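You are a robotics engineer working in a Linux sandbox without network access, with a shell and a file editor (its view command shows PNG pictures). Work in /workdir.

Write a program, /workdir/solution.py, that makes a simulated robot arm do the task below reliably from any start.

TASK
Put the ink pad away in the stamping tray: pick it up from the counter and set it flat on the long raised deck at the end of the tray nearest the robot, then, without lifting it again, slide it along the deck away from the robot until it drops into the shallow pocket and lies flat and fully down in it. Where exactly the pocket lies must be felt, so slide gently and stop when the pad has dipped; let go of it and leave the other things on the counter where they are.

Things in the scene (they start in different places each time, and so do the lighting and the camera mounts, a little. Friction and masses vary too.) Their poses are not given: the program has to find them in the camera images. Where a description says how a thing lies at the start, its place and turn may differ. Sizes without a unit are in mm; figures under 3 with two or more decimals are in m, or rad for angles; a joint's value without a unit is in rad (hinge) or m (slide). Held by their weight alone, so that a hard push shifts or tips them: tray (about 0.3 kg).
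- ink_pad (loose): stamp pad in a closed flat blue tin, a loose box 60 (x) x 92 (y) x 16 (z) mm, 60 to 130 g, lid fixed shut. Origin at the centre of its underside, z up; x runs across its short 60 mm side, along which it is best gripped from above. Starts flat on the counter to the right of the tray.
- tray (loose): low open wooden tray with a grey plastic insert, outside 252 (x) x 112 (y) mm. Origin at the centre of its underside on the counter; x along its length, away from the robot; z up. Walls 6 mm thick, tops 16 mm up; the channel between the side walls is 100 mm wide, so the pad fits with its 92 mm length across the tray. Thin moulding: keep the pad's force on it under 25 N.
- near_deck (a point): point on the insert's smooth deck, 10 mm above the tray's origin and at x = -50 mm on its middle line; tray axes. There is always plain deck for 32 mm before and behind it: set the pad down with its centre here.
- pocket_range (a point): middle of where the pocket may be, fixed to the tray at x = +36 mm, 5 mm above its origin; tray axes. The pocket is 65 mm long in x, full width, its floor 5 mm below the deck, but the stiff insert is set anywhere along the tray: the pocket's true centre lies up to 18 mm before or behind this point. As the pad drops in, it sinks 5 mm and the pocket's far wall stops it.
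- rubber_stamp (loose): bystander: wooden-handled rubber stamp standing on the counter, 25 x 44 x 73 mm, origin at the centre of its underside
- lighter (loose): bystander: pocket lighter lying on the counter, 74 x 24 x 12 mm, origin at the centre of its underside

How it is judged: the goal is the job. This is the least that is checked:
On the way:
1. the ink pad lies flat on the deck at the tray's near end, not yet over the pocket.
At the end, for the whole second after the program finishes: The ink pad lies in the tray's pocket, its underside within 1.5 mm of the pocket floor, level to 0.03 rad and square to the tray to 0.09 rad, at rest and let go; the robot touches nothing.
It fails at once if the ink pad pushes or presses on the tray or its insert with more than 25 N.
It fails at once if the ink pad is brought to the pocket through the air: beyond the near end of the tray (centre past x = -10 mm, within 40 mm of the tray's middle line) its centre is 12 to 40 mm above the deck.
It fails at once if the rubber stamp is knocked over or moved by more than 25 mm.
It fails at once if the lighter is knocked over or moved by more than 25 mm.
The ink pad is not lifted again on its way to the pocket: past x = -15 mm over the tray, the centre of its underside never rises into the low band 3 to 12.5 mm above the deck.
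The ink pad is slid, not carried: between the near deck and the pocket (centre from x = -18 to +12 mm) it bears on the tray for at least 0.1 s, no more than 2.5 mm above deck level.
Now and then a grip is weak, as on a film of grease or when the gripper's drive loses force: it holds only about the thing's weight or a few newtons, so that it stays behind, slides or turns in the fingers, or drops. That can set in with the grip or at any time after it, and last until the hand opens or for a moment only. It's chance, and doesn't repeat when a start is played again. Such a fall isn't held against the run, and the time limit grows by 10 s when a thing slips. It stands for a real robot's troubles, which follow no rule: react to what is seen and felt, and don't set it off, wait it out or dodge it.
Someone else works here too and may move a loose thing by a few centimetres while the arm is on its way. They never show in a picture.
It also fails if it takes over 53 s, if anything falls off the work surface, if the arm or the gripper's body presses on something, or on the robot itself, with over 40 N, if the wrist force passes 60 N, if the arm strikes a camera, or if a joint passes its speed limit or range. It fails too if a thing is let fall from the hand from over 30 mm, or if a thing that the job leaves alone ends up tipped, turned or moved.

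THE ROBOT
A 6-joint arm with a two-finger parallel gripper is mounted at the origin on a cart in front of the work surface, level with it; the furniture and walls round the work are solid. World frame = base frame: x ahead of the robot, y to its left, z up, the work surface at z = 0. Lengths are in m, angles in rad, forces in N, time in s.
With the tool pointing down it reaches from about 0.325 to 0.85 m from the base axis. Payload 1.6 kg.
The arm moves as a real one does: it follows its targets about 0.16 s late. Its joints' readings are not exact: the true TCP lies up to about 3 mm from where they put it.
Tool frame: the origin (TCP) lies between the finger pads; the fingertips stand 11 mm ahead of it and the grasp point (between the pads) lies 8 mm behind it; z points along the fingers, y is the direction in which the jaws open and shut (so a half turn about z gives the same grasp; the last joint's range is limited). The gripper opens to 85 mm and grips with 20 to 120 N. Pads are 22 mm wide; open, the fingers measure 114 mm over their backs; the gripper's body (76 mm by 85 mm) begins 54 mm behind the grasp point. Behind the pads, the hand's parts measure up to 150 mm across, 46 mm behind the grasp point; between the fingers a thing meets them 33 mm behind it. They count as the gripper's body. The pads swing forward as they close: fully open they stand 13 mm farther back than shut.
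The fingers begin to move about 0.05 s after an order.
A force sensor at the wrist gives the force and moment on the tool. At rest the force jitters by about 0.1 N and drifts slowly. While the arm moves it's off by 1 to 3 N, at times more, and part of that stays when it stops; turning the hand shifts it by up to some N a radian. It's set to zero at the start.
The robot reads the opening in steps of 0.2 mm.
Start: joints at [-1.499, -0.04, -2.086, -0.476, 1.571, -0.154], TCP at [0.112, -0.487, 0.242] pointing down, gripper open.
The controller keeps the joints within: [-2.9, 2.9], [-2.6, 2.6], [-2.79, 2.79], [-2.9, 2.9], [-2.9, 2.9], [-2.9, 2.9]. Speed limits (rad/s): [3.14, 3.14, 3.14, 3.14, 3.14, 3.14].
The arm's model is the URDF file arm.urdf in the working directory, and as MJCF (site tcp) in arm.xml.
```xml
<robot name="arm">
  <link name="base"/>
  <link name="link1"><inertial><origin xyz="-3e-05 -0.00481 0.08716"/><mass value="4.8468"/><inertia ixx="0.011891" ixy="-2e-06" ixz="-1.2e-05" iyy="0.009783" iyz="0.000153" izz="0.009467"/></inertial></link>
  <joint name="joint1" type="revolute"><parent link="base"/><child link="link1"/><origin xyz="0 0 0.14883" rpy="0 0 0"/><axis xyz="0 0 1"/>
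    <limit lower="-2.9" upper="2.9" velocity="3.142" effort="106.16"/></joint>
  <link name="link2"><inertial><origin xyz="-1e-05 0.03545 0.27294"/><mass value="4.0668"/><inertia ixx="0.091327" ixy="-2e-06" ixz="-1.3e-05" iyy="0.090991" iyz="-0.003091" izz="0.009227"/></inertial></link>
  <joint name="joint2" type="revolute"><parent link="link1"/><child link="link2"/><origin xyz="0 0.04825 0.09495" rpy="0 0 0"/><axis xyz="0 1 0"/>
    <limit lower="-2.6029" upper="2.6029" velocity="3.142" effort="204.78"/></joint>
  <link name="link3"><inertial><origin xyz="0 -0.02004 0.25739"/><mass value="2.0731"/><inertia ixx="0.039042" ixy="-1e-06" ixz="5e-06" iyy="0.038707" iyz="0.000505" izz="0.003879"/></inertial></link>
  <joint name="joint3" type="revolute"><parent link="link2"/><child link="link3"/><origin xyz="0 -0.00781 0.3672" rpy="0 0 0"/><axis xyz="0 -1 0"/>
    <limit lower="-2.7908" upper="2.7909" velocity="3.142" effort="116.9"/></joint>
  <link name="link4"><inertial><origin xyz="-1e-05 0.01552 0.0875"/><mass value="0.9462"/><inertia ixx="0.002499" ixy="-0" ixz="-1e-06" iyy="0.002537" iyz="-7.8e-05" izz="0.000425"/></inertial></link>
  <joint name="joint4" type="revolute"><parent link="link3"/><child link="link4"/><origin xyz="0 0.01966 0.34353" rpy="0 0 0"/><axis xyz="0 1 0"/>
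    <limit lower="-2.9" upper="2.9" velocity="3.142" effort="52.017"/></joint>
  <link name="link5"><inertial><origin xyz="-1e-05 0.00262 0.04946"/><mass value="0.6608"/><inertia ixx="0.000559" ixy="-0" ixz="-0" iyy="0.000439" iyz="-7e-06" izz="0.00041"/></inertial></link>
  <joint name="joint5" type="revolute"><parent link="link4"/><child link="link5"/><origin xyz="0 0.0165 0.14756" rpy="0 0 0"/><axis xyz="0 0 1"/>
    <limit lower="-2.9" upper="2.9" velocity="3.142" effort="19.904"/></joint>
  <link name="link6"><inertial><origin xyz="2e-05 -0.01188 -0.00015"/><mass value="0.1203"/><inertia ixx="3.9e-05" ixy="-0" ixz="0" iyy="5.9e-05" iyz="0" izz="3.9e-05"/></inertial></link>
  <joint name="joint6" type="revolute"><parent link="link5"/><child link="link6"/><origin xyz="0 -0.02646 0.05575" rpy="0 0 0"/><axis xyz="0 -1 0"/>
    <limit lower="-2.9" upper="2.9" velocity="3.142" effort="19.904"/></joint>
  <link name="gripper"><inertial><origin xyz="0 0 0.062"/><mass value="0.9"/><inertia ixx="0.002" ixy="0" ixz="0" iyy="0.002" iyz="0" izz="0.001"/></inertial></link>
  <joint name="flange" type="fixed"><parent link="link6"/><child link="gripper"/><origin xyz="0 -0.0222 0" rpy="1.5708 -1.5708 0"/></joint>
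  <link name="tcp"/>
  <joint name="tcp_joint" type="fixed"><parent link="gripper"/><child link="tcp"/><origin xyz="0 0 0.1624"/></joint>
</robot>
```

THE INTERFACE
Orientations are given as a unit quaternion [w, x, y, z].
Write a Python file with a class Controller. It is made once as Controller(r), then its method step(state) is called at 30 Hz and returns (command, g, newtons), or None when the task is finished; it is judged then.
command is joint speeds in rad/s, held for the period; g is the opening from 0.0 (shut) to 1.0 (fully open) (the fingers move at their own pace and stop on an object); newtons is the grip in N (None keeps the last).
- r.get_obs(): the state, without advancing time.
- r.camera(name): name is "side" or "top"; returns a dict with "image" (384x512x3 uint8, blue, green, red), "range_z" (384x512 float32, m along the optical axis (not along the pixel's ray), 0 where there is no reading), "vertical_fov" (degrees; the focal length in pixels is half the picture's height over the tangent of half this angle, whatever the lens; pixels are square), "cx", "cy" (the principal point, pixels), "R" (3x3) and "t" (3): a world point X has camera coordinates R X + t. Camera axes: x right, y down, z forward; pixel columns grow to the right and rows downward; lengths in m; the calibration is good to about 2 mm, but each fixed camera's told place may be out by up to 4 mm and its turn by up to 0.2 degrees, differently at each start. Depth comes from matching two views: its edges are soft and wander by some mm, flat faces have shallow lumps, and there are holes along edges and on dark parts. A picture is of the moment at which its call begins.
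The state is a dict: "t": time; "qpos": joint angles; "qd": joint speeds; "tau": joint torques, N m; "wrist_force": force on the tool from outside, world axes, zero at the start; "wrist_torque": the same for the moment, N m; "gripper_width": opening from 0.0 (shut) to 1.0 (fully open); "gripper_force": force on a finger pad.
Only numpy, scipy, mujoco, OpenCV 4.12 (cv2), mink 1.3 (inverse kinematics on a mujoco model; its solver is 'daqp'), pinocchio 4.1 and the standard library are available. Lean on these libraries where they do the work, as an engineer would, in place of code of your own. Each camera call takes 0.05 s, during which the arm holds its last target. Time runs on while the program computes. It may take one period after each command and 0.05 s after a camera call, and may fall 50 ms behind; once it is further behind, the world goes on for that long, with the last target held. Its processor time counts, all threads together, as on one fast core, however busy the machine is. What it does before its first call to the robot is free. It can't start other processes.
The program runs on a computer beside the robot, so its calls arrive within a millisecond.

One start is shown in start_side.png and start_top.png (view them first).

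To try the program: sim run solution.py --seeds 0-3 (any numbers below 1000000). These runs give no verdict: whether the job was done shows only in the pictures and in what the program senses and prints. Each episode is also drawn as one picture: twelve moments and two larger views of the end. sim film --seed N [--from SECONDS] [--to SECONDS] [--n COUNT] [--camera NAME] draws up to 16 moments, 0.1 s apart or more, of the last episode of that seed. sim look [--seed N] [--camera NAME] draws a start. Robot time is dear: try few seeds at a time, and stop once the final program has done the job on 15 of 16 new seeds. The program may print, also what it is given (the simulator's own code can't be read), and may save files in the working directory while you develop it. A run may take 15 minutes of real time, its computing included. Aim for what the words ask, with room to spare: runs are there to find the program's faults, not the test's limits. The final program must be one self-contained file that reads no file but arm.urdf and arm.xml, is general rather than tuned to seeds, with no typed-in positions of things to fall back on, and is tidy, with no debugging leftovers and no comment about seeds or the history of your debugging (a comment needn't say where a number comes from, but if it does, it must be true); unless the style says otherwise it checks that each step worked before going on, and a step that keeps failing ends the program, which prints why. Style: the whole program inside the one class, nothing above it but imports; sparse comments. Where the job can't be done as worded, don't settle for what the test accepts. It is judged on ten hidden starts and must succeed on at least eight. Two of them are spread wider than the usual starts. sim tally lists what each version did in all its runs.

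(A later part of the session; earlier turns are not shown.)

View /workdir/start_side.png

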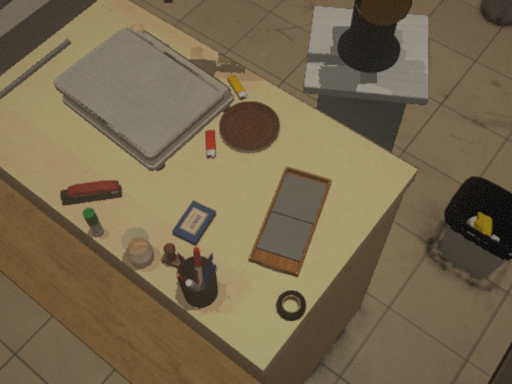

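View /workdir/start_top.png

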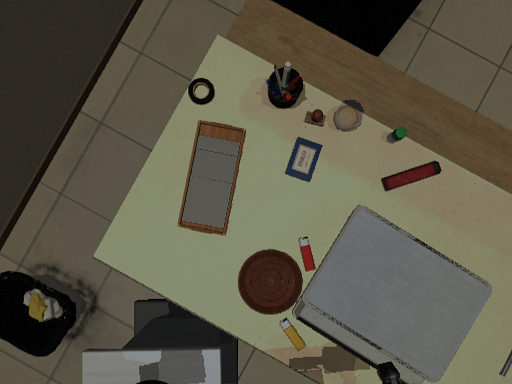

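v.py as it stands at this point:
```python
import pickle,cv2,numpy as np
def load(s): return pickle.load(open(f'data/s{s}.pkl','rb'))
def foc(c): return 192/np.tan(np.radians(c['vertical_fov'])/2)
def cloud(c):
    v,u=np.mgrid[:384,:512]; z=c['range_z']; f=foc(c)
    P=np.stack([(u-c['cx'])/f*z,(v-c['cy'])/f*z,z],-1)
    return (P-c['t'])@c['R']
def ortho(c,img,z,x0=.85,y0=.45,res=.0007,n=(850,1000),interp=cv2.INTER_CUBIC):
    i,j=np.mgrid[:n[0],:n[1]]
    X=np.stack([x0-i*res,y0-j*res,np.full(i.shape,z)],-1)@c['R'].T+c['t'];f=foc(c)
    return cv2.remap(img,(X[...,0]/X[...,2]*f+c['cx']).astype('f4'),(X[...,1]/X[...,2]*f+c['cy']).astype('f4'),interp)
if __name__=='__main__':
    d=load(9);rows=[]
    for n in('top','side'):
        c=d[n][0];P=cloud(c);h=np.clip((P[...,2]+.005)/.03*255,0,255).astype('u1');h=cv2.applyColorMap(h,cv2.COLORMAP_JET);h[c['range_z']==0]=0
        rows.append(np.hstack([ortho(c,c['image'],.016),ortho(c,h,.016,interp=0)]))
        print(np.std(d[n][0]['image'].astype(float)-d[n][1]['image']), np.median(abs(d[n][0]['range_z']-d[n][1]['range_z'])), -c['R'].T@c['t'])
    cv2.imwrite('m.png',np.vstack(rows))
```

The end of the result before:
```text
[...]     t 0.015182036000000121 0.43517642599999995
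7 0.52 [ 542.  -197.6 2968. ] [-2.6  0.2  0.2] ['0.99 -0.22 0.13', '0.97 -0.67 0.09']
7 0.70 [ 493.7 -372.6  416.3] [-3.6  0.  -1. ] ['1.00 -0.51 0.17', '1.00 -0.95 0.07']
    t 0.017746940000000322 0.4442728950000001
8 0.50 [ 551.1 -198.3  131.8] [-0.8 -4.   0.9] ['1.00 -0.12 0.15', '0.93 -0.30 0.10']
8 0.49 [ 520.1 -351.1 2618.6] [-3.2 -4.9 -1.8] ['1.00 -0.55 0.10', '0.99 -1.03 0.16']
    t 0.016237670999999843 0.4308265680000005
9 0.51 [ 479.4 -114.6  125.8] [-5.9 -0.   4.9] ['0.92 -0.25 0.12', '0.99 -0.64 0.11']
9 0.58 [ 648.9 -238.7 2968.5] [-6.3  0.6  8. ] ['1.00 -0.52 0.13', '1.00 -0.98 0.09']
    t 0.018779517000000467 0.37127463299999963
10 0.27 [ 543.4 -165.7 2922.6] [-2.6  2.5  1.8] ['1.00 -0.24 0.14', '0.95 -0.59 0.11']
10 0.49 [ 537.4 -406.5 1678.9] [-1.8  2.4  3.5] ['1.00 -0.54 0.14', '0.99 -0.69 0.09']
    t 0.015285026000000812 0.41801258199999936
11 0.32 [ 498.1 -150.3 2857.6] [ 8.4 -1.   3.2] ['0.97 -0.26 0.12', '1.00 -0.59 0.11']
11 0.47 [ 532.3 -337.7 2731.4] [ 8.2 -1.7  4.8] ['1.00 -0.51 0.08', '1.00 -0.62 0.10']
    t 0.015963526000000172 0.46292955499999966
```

```bash
cd /workdir; (echo "import mink, mujoco, pickle"; cat percep.py; cat <<'E'

    def setup(self):
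        self.model = mujoco.MjModel.from_xml_path("arm.xml")
        self.s = self.r.get_obs()
        self.q = self.s["qpos"].copy()
        self.ik = mink.Configuration(self.model, self.q)
        self.fk = mink.Configuration(self.model, self.q)
        self.task = mink.FrameTask("tcp", "site", 1.0, 0.5, lm_damping=1e-4)
        T = self.ik.get_transform_frame_to_world("tcp", "site")
        self.p, self.R = T.translation(), T.rotation().as_matrix()
        self.g, self.N = 1.0, 40
        self.plan = self.run(); self.log=[]; self.tag=''; self.pics={}

    def step(self, s):
        if not hasattr(self,'plan'): self.setup()
        self.s = s
        self.fk.update(s["qpos"]); self.tcp=self.fk.get_transform_frame_to_world("tcp", "site").translation()
        self.log.append((self.tag,s['t'],self.p.copy(),self.tcp,s['wrist_force'],s['wrist_torque'],s['gripper_width']*85,s['gripper_force'],self.q-s['qpos']))
        try: next(self.plan)
        except StopIteration:
            pickle.dump((self.log,self.pics),open('/workdir/data/log.pkl','wb')); return None
        self.task.set_target(mink.SE3.from_rotation_and_translation(mink.SO3.from_matrix(self.R), self.p))
        for _ in range(2):
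            self.ik.integrate_inplace(mink.solve_ik(self.ik, [self.task], 1.0, "daqp", damping=1e-9), 1.0)
        v = np.clip((self.ik.q - self.q) * 30, -2.6, 2.6)
        self.q += v / 30
        return v, self.g, self.N
    def wait(self,t):
        for _ in range(round(t*30)): yield
    def move(self,p,R,T):
        p0,R0=self.p.copy(),self.R.copy(); w=Rotation.from_matrix(R@R0.T).as_rotvec()
        for u in np.linspace(0,1,round(T*30)+1)[1:]:
            a=u**3*(10-15*u+6*u*u)
            self.p=p0+a*(p-p0); self.R=Rotation.from_rotvec(a*w).as_matrix()@R0
            yield
    def tool(self,yaw):
        c,s=np.cos(yaw),np.sin(yaw)
        return np.array([[-s,c,0],[c,s,0],[0,0,-1.]])
    def snap(self,k): self.pics[k]={n:self.r.camera(n) for n in('top','side')}
    def touch(self,v):
        F=[]
        while self.p[2]>-.01:
            F.append(self.s['wrist_force'][2])
            if len(F)>8 and F[-1]-np.median(F[-8:-3])>2: break
            self.p[2]-=v/30; yield
    def run(self):
        vs=[self.look('top'),self.look('side')]
        tray,pad=[np.mean([self.fit([v],size,p)[0] for v in vs],0) for size in (self.TRAY,self.PAD) for p in [self.search(vs,size,np.array([.5,-.2]),.3)]]
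        if np.cos(tray[3])<0: tray[3]-=np.pi
        pad[3]=tray[3]+(pad[3]-tray[3]+np.pi/2)%np.pi-np.pi/2
        print(tray,pad,self.R)
        self.snap('start')
        self.tag='go';self.g=78/85
        yield from self.move(np.r_[pad[:2],.2],self.tool(pad[3]),2.5)
        yield from self.move(np.r_[pad[:2],.04],self.R,1.2)
        yield from self.wait(.4); self.snap('hover')
        self.tag='down'
        yield from self.move(np.r_[pad[:2],.018],self.R,.7)
        self.tag='touch'
        yield from self.touch(.006)
        self.tag='hold'
        yield from self.wait(.6)
        z=self.tcp[2];self.tag='up'
        yield from self.move(np.r_[pad[:2],z+.012],self.R,.5)
        self.tag='close';self.g=0
        yield from self.wait(1.2)
        self.tag='lift'
        yield from self.move(self.p+[0,0,.03],self.R,.7)
        yield from self.wait(.5);self.snap('lift')
        ax=self.rot(tray)[:,0];self.tag='carry'
        yield from self.move(np.r_[(tray[:3]-.05*ax)[:2],self.p[2]],self.tool(tray[3]),2)
        yield from self.wait(.5);self.snap('over')
        self.tag='down2'
        yield from self.move(self.p-[0,0,.010],self.R,.5)
        self.tag='touch2';f0=self.s['wrist_force'][2]
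        yield from self.touch(.005)
        self.tag='hold2'
        yield from self.wait(.5);z=self.tcp[2]
        self.tag='slide'
        for i in range(330):
            self.p=self.p+ax*.01/30
            self.p[2]+=np.clip((self.s['wrist_force'][2]-f0-4)*.001,-.004,.004)/30
            if self.tcp[2]<z-.0015: break
            yield
        self.tag='sink'
        for i in range(60):
            self.p[2]+=np.clip((self.s['wrist_force'][2]-f0-4)*.001,-.004,.004)/30
            yield
        self.snap('sunk')
        self.tag='open';self.g=.9
        yield from self.wait(.6)
        yield from self.move(self.p+[0,0,.04],self.R,.7);yield from self.wait(.3);self.snap('rel')
        yield from self.move(np.array([.3,-.45,.24]),self.R,2);yield from self.wait(.3);self.snap('end')
E
) > exp.py; sim run exp.py --seeds 0
cat > plot.py <<'E'
import pickle,numpy as np,cv2,sys
def plot(log,out='m.png',t0=0,t1=99):
    log=[l for l in log if t0<=l[1]<=t1]
    t=np.array([l[1] for l in log]);A=lambda i:np.array([l[i] for l in log])
    panels=[('z cmd/meas mm',np.minimum(np.c_[A(2)[:,2],A(3)[:,2]]*1e3,40)),('F',A(4)),('M',A(5)),('w,gf',np.c_[A(6),A(7)])]
    W,H=1800,300;im=np.full((H*len(panels),W,3),255,'u1');X=(50+(t-t[0])/(t[-1]-t[0])*(W-60)).astype(int)
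    for k,(n,Y) in enumerate(panels):
        lo,hi=Y.min(),Y.max()+1e-9;f=lambda y:(k*H+H-15-(y-lo)/(hi-lo)*(H-40)).astype(int)
        for y in np.linspace(lo,hi,7):
            cv2.line(im,(50,int(f(y))),(W,int(f(y))),(225,)*3);cv2.putText(im,'%.2f'%y,(0,int(f(y))),0,.4,0)
        for j in range(Y.shape[1]): cv2.polylines(im,[np.c_[X,f(Y[:,j])]],False,[(0,0,255),(0,150,0),(255,0,0)][j])
        cv2.putText(im,n,(60,k*H+38),0,.5,0)
    for i in range(1,len(log)):
        if log[i][0]!=log[i-1][0]:
            cv2.line(im,(X[i],0),(X[i],im.shape[0]),(180,)*3);cv2.putText(im,'%s %.1f'%(log[i][0],t[i]),(X[i],12+(i%3)*12),0,.4,0)
    cv2.imwrite(out,im)
if __name__=='__main__':
    plot(pickle.load(open(sys.argv[1],'rb'))[0],'m.png',*map(float,sys.argv[2:]))
E
python3 plot.py data/log.pkl; ls pics
```

View /workdir/m.png

```text
seed 0: stopped at 10.72 s: the force at the wrist passed 60 N (10.72 s, 0.15 s of it while the program computed)
  peaks (forces smoothed over 0.04 s; joint_speed as a share of its limit): {'wrist_N': 63.78, 'joint_speed': 0.77}
  printed:
    [ 0.5700464  -0.20718327  0.         -0.29168761  0.          0.        ] [ 0.48537923 -0.32681017  0.          0.9272199   0.          0.        ] [[ 2.24060256e-01 -9.74574959e-01 -8.06473793e-04]
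     [-9.74572182e-01 -2.24061555e-01  2.34137834e-03]
     [-2.46254848e-03  2.61357094e-04 -9.99996934e-01]]
seed 0 drawn, picture: /workdir/pics/film_13_0.png
1 run
film_13_0.png
Traceback (most recent call last):
  File "/workdir/plot.py", line 18, in <module>
    plot(pickle.load(open(sys.argv[1],'rb'))[0],'m.png',*map(float,sys.argv[2:]))
                     ~~~~^^^^^^^^^^^^^^^^^^
FileNotFoundError: [Errno 2] No such file or directory: 'data/log.pkl'
```

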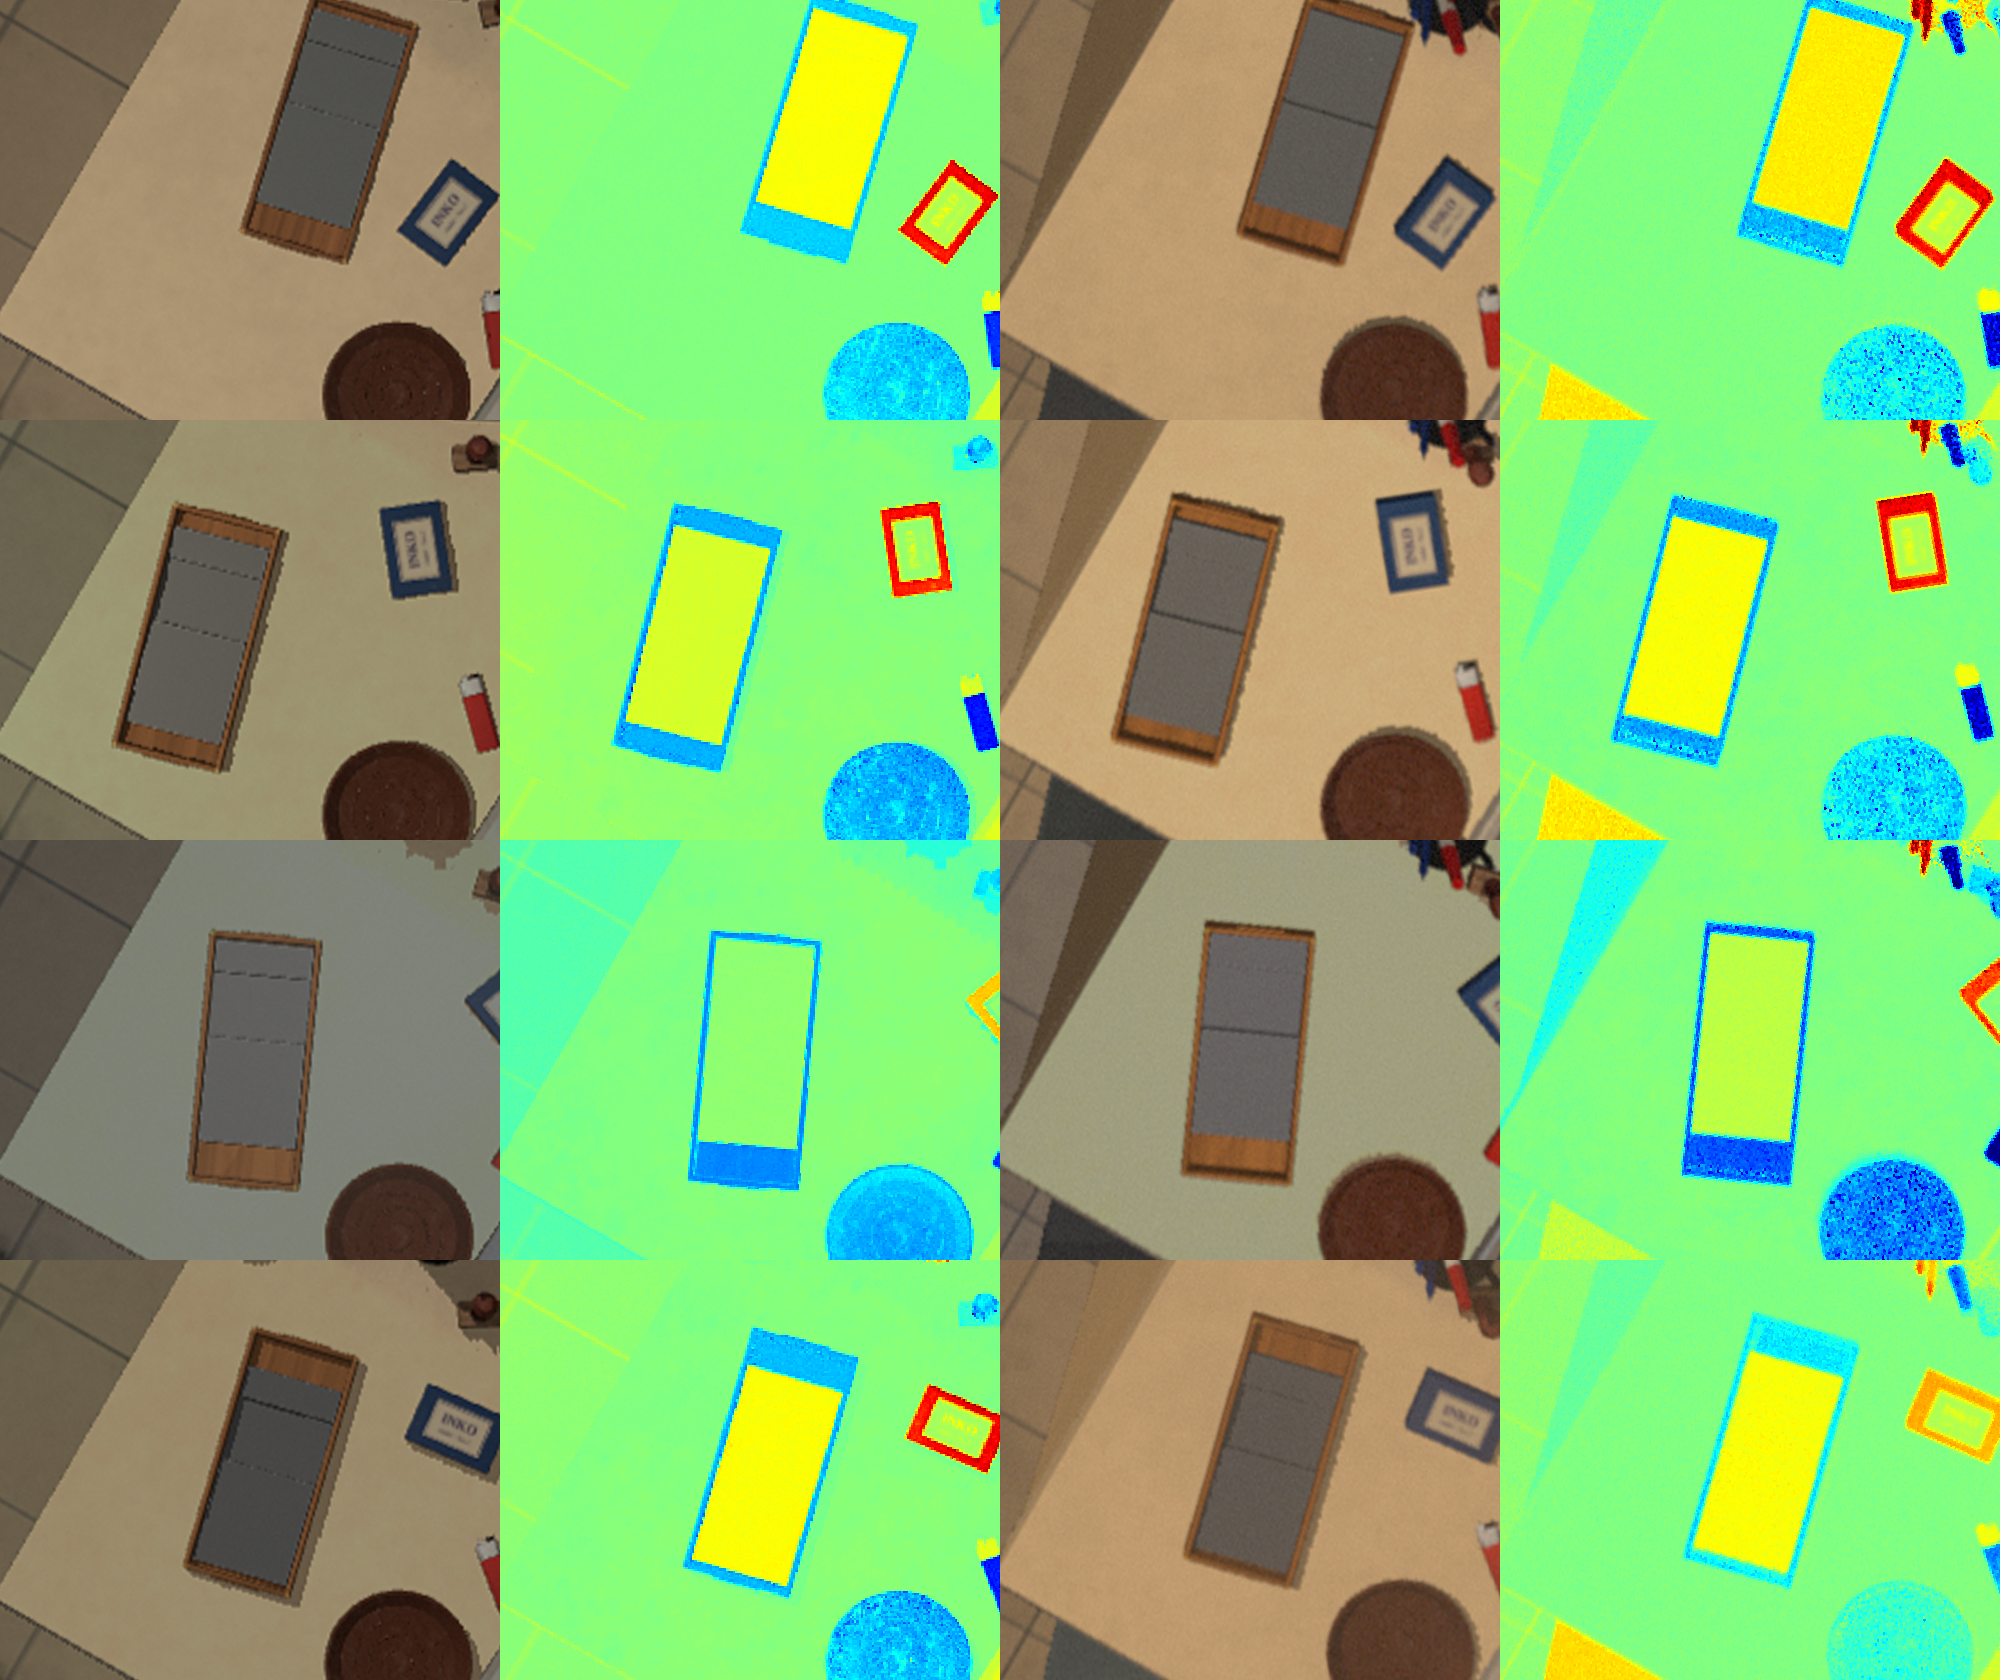

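View /workdir/pics/film_13_0.png

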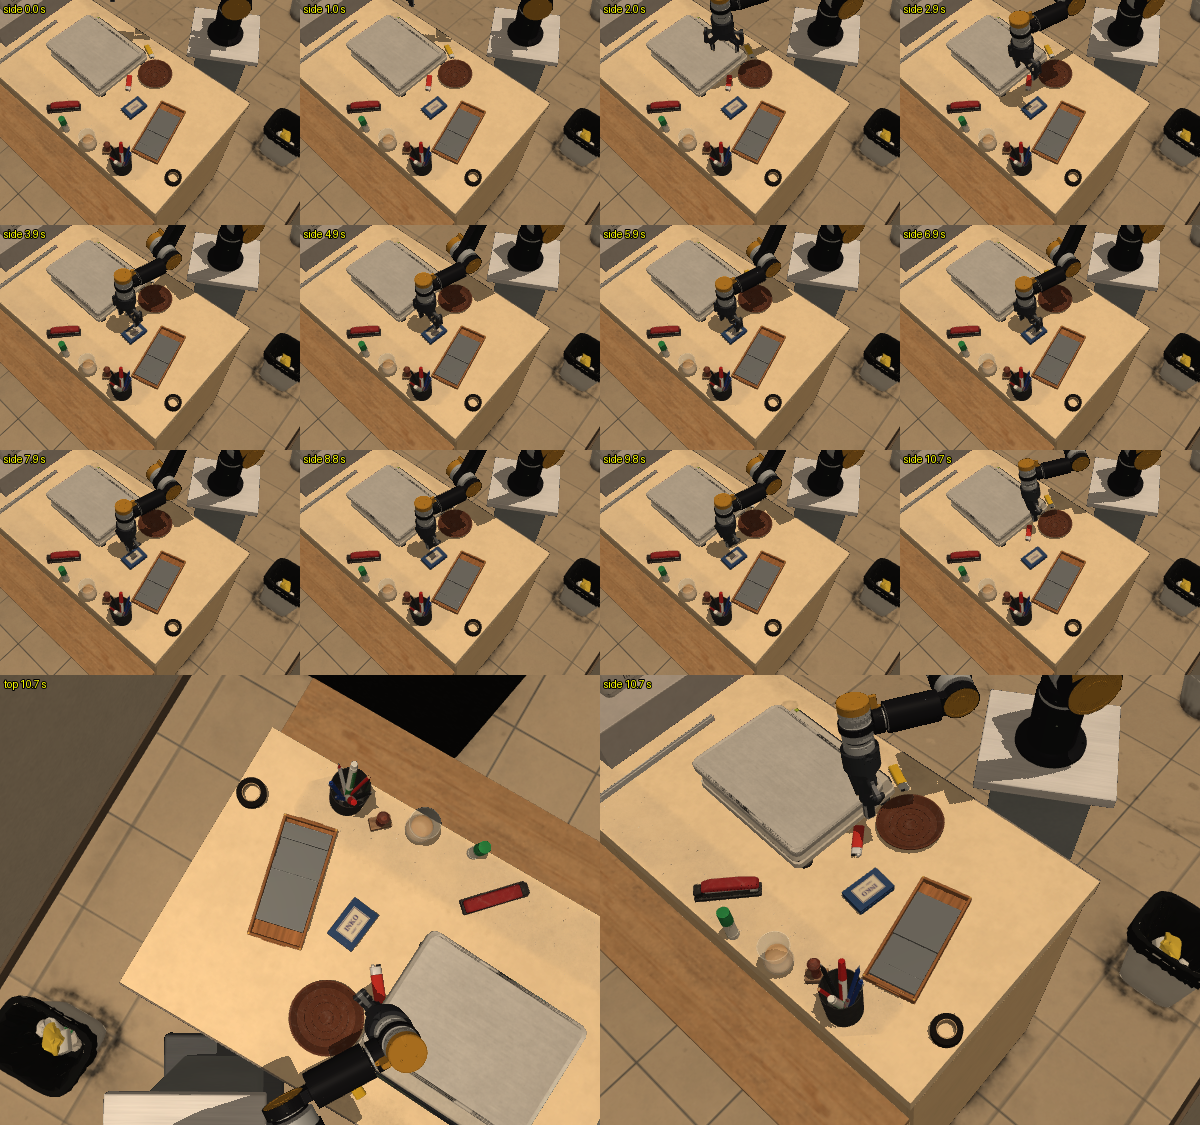

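```bash
cd /workdir; python3 - <<'E'
s=open('exp.py').read()
s=s.replace("c,s=np.cos(yaw),np.sin(yaw)\n        return np.array([[-s","c,s=-np.cos(yaw),-np.sin(yaw)\n        return np.array([[-s")
s=s.replace("        try: next(self.plan)","        if abs(s['wrist_force']).max()>30: self.plan=iter(())\n        try: next(self.plan)")
open('exp.py','w').write(s)
E
sim run exp.py --seeds 0; python3 plot.py data/log.pkl
```

View /workdir/m.png

```text
seed 0: ran (35.44 s, 0.14 s of it while the program computed)
  peaks (forces smoothed over 0.04 s; joint_speed as a share of its limit): {'wrist_N': 21.16, 'joint_speed': 0.43}
  printed:
    [ 0.5700464  -0.20718327  0.         -0.29168761  0.          0.        ] [ 0.48537923 -0.32681017  0.          0.9272199   0.          0.        ] [[ 2.24060256e-01 -9.74574959e-01 -8.06473793e-04]
     [-9.74572182e-01 -2.24061555e-01  2.34137834e-03]
     [-2.46254848e-03  2.61357094e-04 -9.99996934e-01]]
seed 0 drawn, picture: /workdir/pics/film_14_0.png
1 run
```

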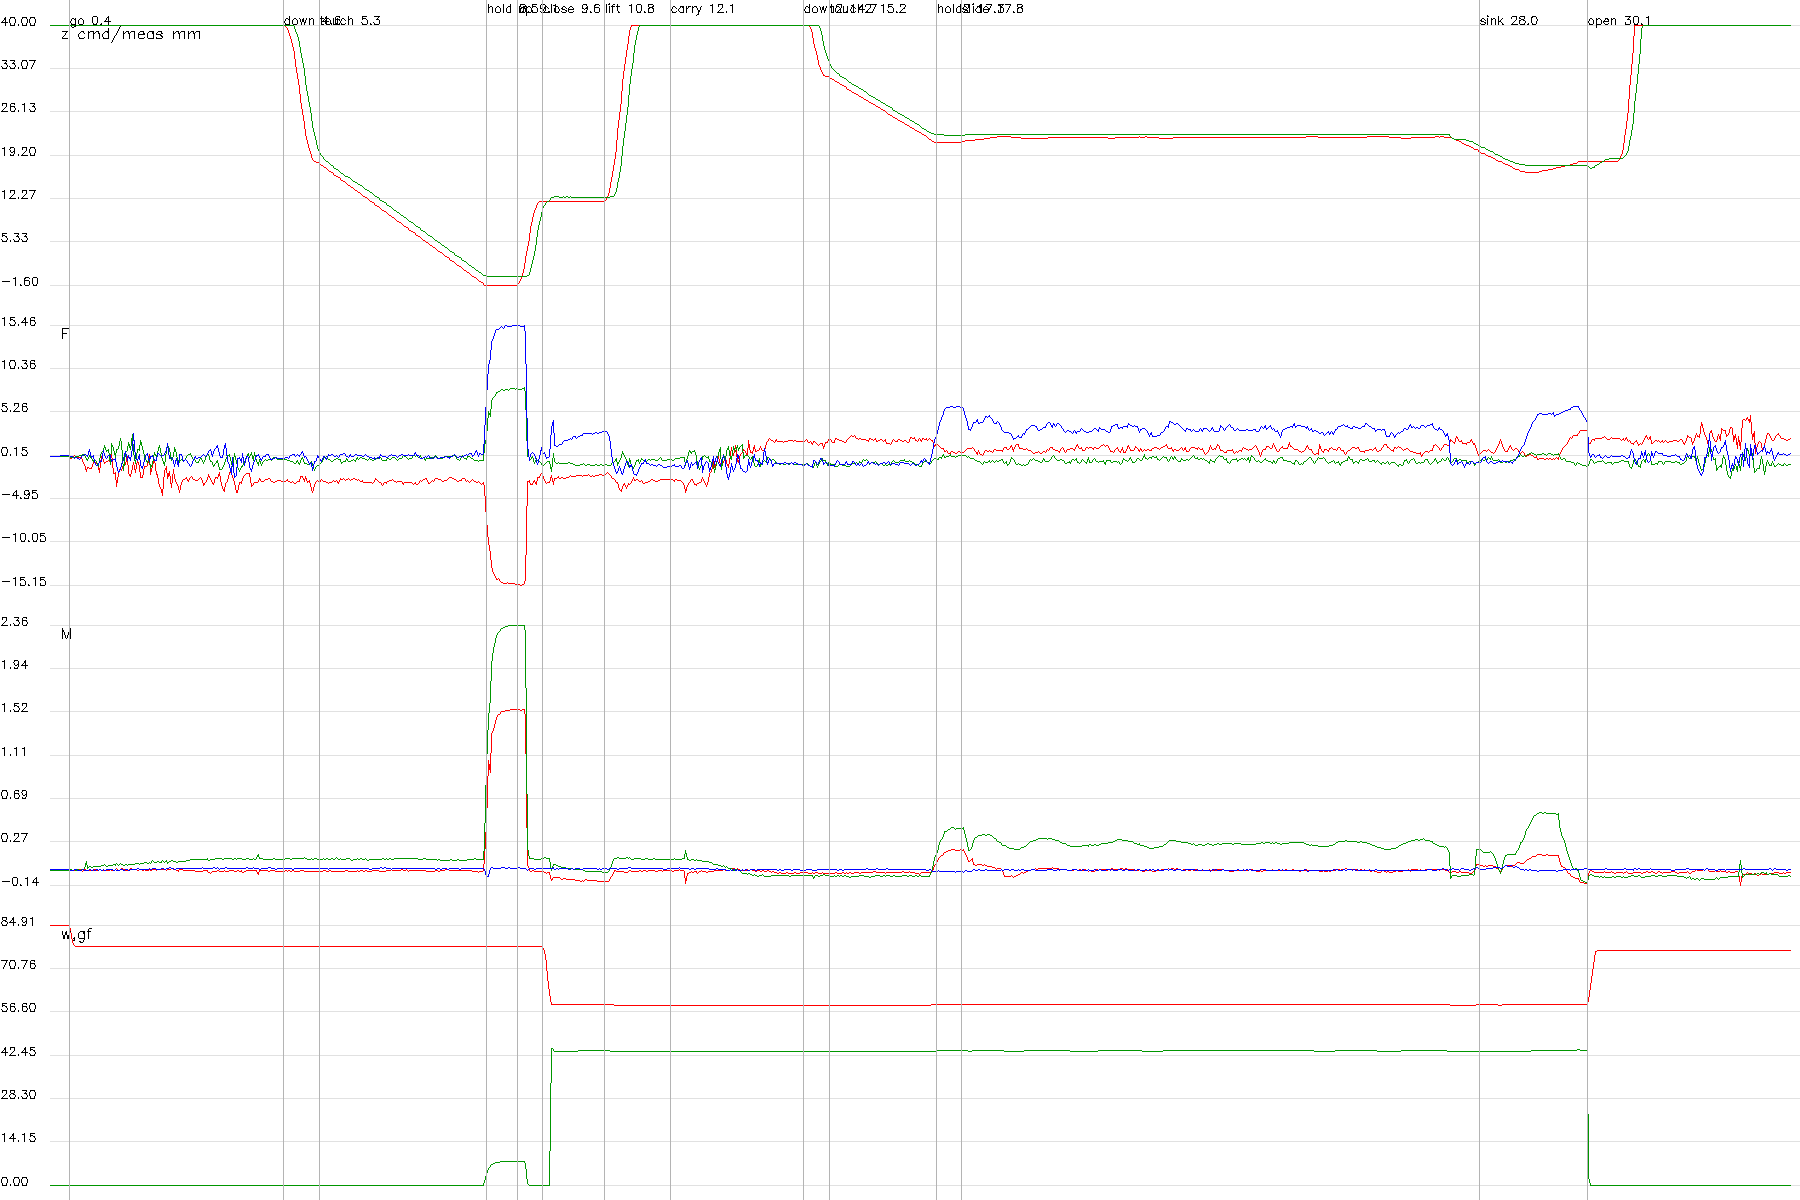

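```bash
cd /workdir; cp data/log.pkl data/log0.pkl; cat > t2.py <<'E'
from v import *
np.set_printoptions(precision=2,suppress=True,linewidth=200)
log,pics=pickle.load(open('data/log0.pkl','rb'))
ax=np.array([np.cos(-.2917),np.sin(-.2917),0]);ay=np.cross([0,0,1],ax);Rt=np.c_[ax,ay,[0,0,1]];o=np.array([.57,-.2072,0])
for i,l in enumerate(log):
    if (27<l[1]<30.8 and i%3==0) or (8.3<l[1]<8.8) or(9.5<l[1]<11 and i%3==0) or (17<l[1]<18 and i%2==0): print(l[0],'%.2f'%l[1],(l[2]-o)@Rt*1e3,(l[3]-o)@Rt*1e3,l[4]@Rt,l[5]@Rt,'%.1f %.1f'%l[6:8])
rows=[]
for n in('top','side'):
    row=[]
    for k in('hover','lift','over','sunk','rel','end'):
        row.append(ortho(pics[k][n],pics[k][n]['image'],.016,x0=.72,y0=-.09,res=.001,n=(340,330)))
    rows.append(np.hstack(row))
cv2.imwrite('m.png',np.vstack(rows))
E
python3 t2.py
```

View /workdir/m.png

```text
touch 8.31 [ -46.65 -138.89   -0.4 ] [ -46.13 -139.04    0.99] [-2.73 -1.33  0.18] [-0.04  0.1   0.01] 78.0 0.0
touch 8.34 [ -46.65 -138.89   -0.6 ] [ -46.13 -139.04    0.79] [-2.83 -1.37  0.64] [-0.04  0.09  0.02] 78.0 0.0
touch 8.38 [ -46.65 -138.89   -0.8 ] [ -46.13 -139.05    0.59] [-2.63 -1.48 -0.05] [-0.05  0.09  0.01] 78.0 0.0
touch 8.41 [ -46.65 -138.89   -1.  ] [ -46.13 -139.05    0.39] [-2.79 -1.37  0.28] [-0.04  0.1   0.01] 78.0 0.0
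touch 8.44 [ -46.65 -138.89   -1.2 ] [ -46.13 -139.05    0.19] [-3.02 -1.4   0.19] [-0.04  0.09  0.01] 78.0 0.0
touch 8.47 [ -46.65 -138.89   -1.4 ] [ -46.13 -139.04   -0.01] [-2.85 -1.39  0.38] [-0.04  0.09  0.01] 78.0 0.0
touch 8.51 [ -46.65 -138.89   -1.6 ] [ -46.07 -139.09   -0.12] [-3.9   0.06  2.54] [0.04 0.28 0.  ] 78.0 1.3
hold 8.54 [ -46.65 -138.89   -1.6 ] [ -46.01 -139.09   -0.16] [-7.72  0.05  6.75] [ 0.14  1.08 -0.06] 78.0 3.3
hold 8.57 [ -46.65 -138.89   -1.6 ] [ -46.   -139.11   -0.2 ] [-11.2    2.14  10.71] [ 0.59  1.71 -0.07] 78.0 5.4
hold 8.61 [ -46.65 -138.89   -1.6 ] [ -45.96 -139.1    -0.21] [-12.25   1.19  11.48] [0.43 1.85 0.01] 78.0 6.0
hold 8.64 [ -46.65 -138.89   -1.6 ] [ -45.95 -139.11   -0.22] [-14.34   2.45  13.36] [0.68 2.27 0.03] 78.0 6.7
hold 8.68 [ -46.65 -138.89   -1.6 ] [ -45.94 -139.11   -0.23] [-15.17   2.62  14.04] [0.68 2.42 0.02] 78.0 7.0
hold 8.71 [ -46.65 -138.89   -1.6 ] [ -45.94 -139.11   -0.24] [-15.6    2.81  14.64] [0.73 2.52 0.02] 78.0 7.3
hold 8.74 [ -46.65 -138.89   -1.6 ] [ -45.94 -139.11   -0.23] [-16.08   2.96  14.94] [0.76 2.58 0.02] 78.0 7.4
hold 8.78 [ -46.65 -138.89   -1.6 ] [ -45.94 -139.11   -0.24] [-15.98   3.19  14.97] [0.77 2.62 0.01] 78.0 7.5
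up 9.54 [ -46.65 -138.89   11.5 ] [ -45.48 -139.41    6.82] [-2.32 -1.17 -0.99] [-0.05  0.1   0.02] 78.0 0.0
close 9.64 [ -46.65 -138.89   11.76] [ -45.36 -139.46   10.47] [-1.73 -1.72  0.36] [-0.04  0.1   0.01] 78.0 0.0
close 9.74 [ -46.65 -138.89   11.76] [ -45.64 -139.29   11.8 ] [-2.82 -1.52 -0.1 ] [-0.05  0.1   0.01] 67.8 0.0
close 9.84 [ -46.65 -138.89   11.76] [ -45.63 -138.97   12.47] [-3.31 -0.62  4.27] [-0.09  0.03  0.02] 59.0 44.4
close 9.94 [ -46.65 -138.89   11.76] [ -45.68 -138.95   12.48] [-2.11 -1.41  1.22] [-0.08  0.01  0.01] 59.0 43.7
close 10.04 [ -46.65 -138.89   11.76] [ -45.72 -138.92   12.48] [-2.23 -1.54  1.71] [-0.08 -0.    0.01] 59.0 43.7
close 10.14 [ -46.65 -138.89   11.76] [ -45.78 -138.9    12.48] [-2.16 -1.45  1.95] [-0.09 -0.01  0.01] 59.0 43.7
close 10.24 [ -46.65 -138.89   11.76] [ -45.82 -138.88   12.48] [-2.   -1.57  2.33] [-0.09 -0.02  0.01] 59.0 43.7
close 10.34 [ -46.65 -138.89   11.76] [ -45.85 -138.87   12.48] [-1.87 -1.63  2.3 ] [-0.1  -0.03  0.01] 59.0 43.8
close 10.44 [ -46.65 -138.89   11.76] [ -45.87 -138.86   12.47] [-1.96 -1.48  2.63] [-0.1  -0.04  0.01] 59.0 43.8
close 10.54 [ -46.65 -138.89   11.76] [ -45.89 -138.85   12.47] [-1.77 -1.53  2.64] [-0.09 -0.04  0.01] 59.0 43.8
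close 10.64 [ -46.65 -138.89   11.76] [ -45.9  -138.85   12.48] [-1.9  -1.75  2.64] [-0.09 -0.05  0.01] 59.0 43.8
close 10.74 [ -46.65 -138.89   11.76] [ -45.92 -138.84   12.47] [-1.75 -1.7   2.83] [-0.1  -0.05  0.01] 59.0 43.8
lift 10.84 [ -46.65 -138.89   11.79] [ -45.93 -138.84   12.47] [-1.75 -1.58  2.83] [-0.09 -0.05  0.01] 59.0 43.8
lift 10.94 [ -46.65 -138.89   13.29] [ -46.   -138.81   12.47] [-1.69 -1.69  2.24] [-0.1  -0.03  0.01] 59.0 43.8
touch2 17.04 [-49.96   0.03  22.59] [-49.68  -0.01  23.67] [ 2.05 -0.61 -0.51] [-0.01 -0.07  0.01] 58.8 43.5
touch2 17.11 [-49.96   0.03  22.26] [-49.7   -0.    23.32] [ 2.04 -0.08 -0.3 ] [-0.01 -0.07  0.  ] 58.8 43.5
touch2 17.18 [-49.96   0.03  21.93] [-49.71  -0.01  22.98] [ 2.02 -0.15 -0.69] [-0.01 -0.07 -0.  ] 58.8 43.5
touch2 17.24 [-49.96   0.03  21.59] [-49.7   -0.01  22.67] [ 2.04 -0.15 -0.  ] [-0.01 -0.02 -0.01] 59.0 43.6
touch2 17.31 [-49.96   0.03  21.26] [-49.61  -0.07  22.49] [1.22 0.05 1.86] [ 0.01  0.11 -0.02] 59.0 43.7
hold2 17.38 [-49.96   0.03  21.26] [-49.37  -0.26  22.45] [1.28 0.03 3.25] [ 0.03  0.23 -0.01] 59.0 43.8
hold2 17.44 [-49.96   0.03  21.26] [-49.2   -0.37  22.42] [0.91 0.01 4.47] [ 0.05  0.32 -0.01] 59.0 43.9
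hold2 17.51 [-49.96   0.03  21.26] [-49.12  -0.41  22.4 ] [0.64 0.02 5.51] [ 0.05  0.4  -0.01] 59.0 44.0
hold2 17.57 [-49.96   0.03  21.26] [-49.08  -0.43  22.39] [0.31 0.07 5.73] [ 0.07  0.43 -0.02] 59.0 44.0
hold2 17.64 [-49.96   0.03  21.26] [-49.07  -0.44  22.39] [0.52 0.14 5.82] [ 0.07  0.45 -0.01] 59.0 44.0
hold2 17.71 [-49.96   0.03  21.26] [-49.05  -0.44  22.39] [ 0.35 -0.06  5.73] [ 0.06  0.43 -0.02] 59.0 44.0
hold2 17.77 [-49.96   0.03  21.26] [-49.05  -0.44  22.39] [0.53 0.23 5.86] [ 0.07  0.44 -0.02] 59.0 44.0
slide 17.84 [-49.63   0.03  21.34] [-49.05  -0.44  22.39] [0.39 0.23 5.82] [ 0.07  0.43 -0.01] 59.0 44.0
slide 17.91 [-48.96   0.03  21.51] [-48.95  -0.49  22.42] [0.63 0.25 4.66] [ 0.05  0.35 -0.01] 59.0 43.9
slide 17.98 [-48.29   0.03  21.59] [-48.59  -0.69  22.5 ] [0.88 0.18 3.15] [ 0.02  0.21 -0.01] 59.0 43.7
slide 27.04 [42.37  0.03 22.06] [41.46 -0.05 22.54] [ 0.84 -0.54  3.87] [-0.07  0.26 -0.  ] 59.0 43.9
slide 27.14 [43.37  0.03 22.08] [42.43 -0.04 22.54] [ 1.33 -0.46  3.04] [-0.07  0.23  0.  ] 59.0 43.8
slide 27.24 [44.37  0.03 22.08] [43.4  -0.03 22.53] [1.08 0.04 3.01] [-0.06  0.22  0.01] 59.0 43.8
slide 27.34 [45.37  0.03 22.03] [44.37 -0.02 22.5 ] [1.26 0.21 2.65] [-0.06  0.2  -0.  ] 59.0 43.8
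slide 27.44 [46.37  0.03 21.84] [44.89  0.13 21.84] [ 1.84 -0.13 -1.05] [-0.   -0.06  0.01] 58.8 43.5
slide 27.54 [47.37  0.03 21.45] [45.92  0.13 21.68] [ 2.26 -0.   -0.93] [-0.01 -0.07  0.  ] 58.8 43.5
slide 27.64 [48.37  0.03 21.06] [47.13  0.09 21.65] [ 1.56 -0.07 -0.69] [-0.   -0.06  0.01] 58.8 43.5
slide 27.74 [49.37  0.03 20.67] [48.25  0.07 21.46] [ 1.75 -0.33 -0.89] [-0.01 -0.06  0.  ] 58.8 43.5
slide 27.84 [50.37  0.03 20.28] [49.31  0.02 21.19] [ 1.52 -0.34 -0.77] [-0.   -0.06  0.01] 58.8 43.5
slide 27.94 [51.37  0.03 19.88] [50.14 -0.06 20.69] [ 0.29 -0.68 -0.69] [-0.01  0.2   0.01] 59.0 43.5
sink 28.04 [51.71  0.03 19.36] [51.19 -0.07 20.34] [ 0.83 -0.3  -0.11] [-0.02  0.17  0.  ] 59.0 43.5
sink 28.14 [51.71  0.03 19.02] [51.85 -0.09 19.98] [ 0.78  0.12 -0.81] [-0.    0.17  0.01] 59.0 43.5
sink 28.24 [51.71  0.03 18.63] [51.97 -0.07 19.52] [ 0.51 -0.38 -0.89] [-0.01  0.16  0.03] 59.0 43.5
sink 28.34 [51.71  0.03 18.23] [51.96 -0.05 19.07] [ 1.27  0.01 -0.65] [-0.    0.02  0.02] 58.8 43.5
sink 28.44 [51.71  0.03 17.86] [51.96 -0.04 18.68] [ 1.02 -0.39 -0.63] [-0.    0.08  0.02] 59.0 43.5
sink 28.54 [51.71  0.03 17.48] [52.01 -0.05 18.33] [ 0.97 -0.33 -0.7 ] [-0.    0.15  0.04] 59.0 43.5
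sink 28.64 [51.71  0.03 17.09] [52.07 -0.06 18.01] [ 0.77 -0.21 -0.63] [-0.    0.16  0.03] 59.0 43.5
sink 28.74 [51.71  0.03 16.73] [52.16 -0.06 17.74] [0.46 0.07 0.41] [0.01 0.23 0.01] 59.0 43.6
sink 28.84 [51.71  0.03 16.49] [52.33 -0.04 17.6 ] [0.3  0.14 1.37] [-0.02  0.32 -0.01] 59.0 43.7
sink 28.94 [51.71  0.03 16.36] [52.53 -0.05 17.58] [0.12 0.33 3.16] [-0.02  0.44  0.  ] 59.0 43.8
sink 29.04 [51.71  0.03 16.4 ] [52.65 -0.07 17.56] [-0.25  0.21  4.23] [-0.02  0.54 -0.  ] 59.0 43.8
sink 29.14 [51.71  0.03 16.54] [52.68 -0.06 17.55] [-0.24  0.1   4.99] [-0.02  0.57 -0.  ] 59.0 43.9
sink 29.24 [51.71  0.03 16.71] [52.67 -0.06 17.55] [-0.39  0.1   4.94] [-0.02  0.57 -0.  ] 59.0 43.9
sink 29.34 [51.71  0.03 16.89] [52.67 -0.06 17.55] [-0.35  0.2   5.01] [-0.02  0.56 -0.01] 59.0 43.9
sink 29.44 [51.71  0.03 17.07] [52.67 -0.07 17.55] [-0.43  0.11  4.73] [-0.02  0.56 -0.  ] 59.0 43.9
sink 29.54 [51.71  0.03 17.24] [52.67 -0.07 17.55] [0.12 0.18 5.1 ] [-0.03  0.44 -0.  ] 59.0 43.9
sink 29.64 [51.71  0.03 17.44] [52.66 -0.06 17.54] [1.28 0.   5.35] [-0.05  0.24  0.  ] 59.0 44.0
sink 29.74 [51.71  0.03 17.67] [52.66 -0.06 17.53] [2.26 0.01 5.56] [-0.07  0.07 -0.  ] 59.0 44.0
sink 29.84 [51.71  0.03 17.92] [52.65 -0.06 17.53] [ 2.64 -0.33  5.84] [-0.08 -0.01  0.  ] 59.0 44.1
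sink 29.94 [51.71  0.03 18.19] [52.64 -0.06 17.52] [ 3.16 -0.07  5.41] [-0.09 -0.12  0.  ] 59.0 44.1
open 30.14 [51.71  0.03 18.19] [51.98  0.08 17.1 ] [ 1.55  0.02 -0.11] [ 0.01 -0.04  0.  ] 64.7 0.0
open 30.24 [51.71  0.03 18.19] [52.11  0.06 17.46] [ 2.24 -0.06 -0.13] [-0.   -0.07  0.  ] 76.3 0.0
open 30.34 [51.71  0.03 18.19] [52.3   0.03 18.01] [ 2.21  0.01 -0.09] [-0.   -0.07  0.  ] 76.5 0.0
open 30.44 [51.71  0.03 18.19] [52.45  0.   18.45] [ 2.4  -0.21  0.04] [-0.   -0.07  0.02] 76.5 0.0
open 30.54 [51.71  0.03 18.19] [52.46  0.   18.66] [ 2.3  -0.1   0.13] [ 0.   -0.07  0.  ] 76.5 0.0
open 30.64 [51.71  0.03 18.19] [52.37  0.02 18.68] [ 2.19 -0.07  0.02] [-0.   -0.07  0.  ] 76.5 0.0
open 30.74 [51.71  0.03 19.12] [52.32  0.03 18.72] [1.95 0.06 0.06] [ 0.   -0.07  0.  ] 76.5 0.0
```

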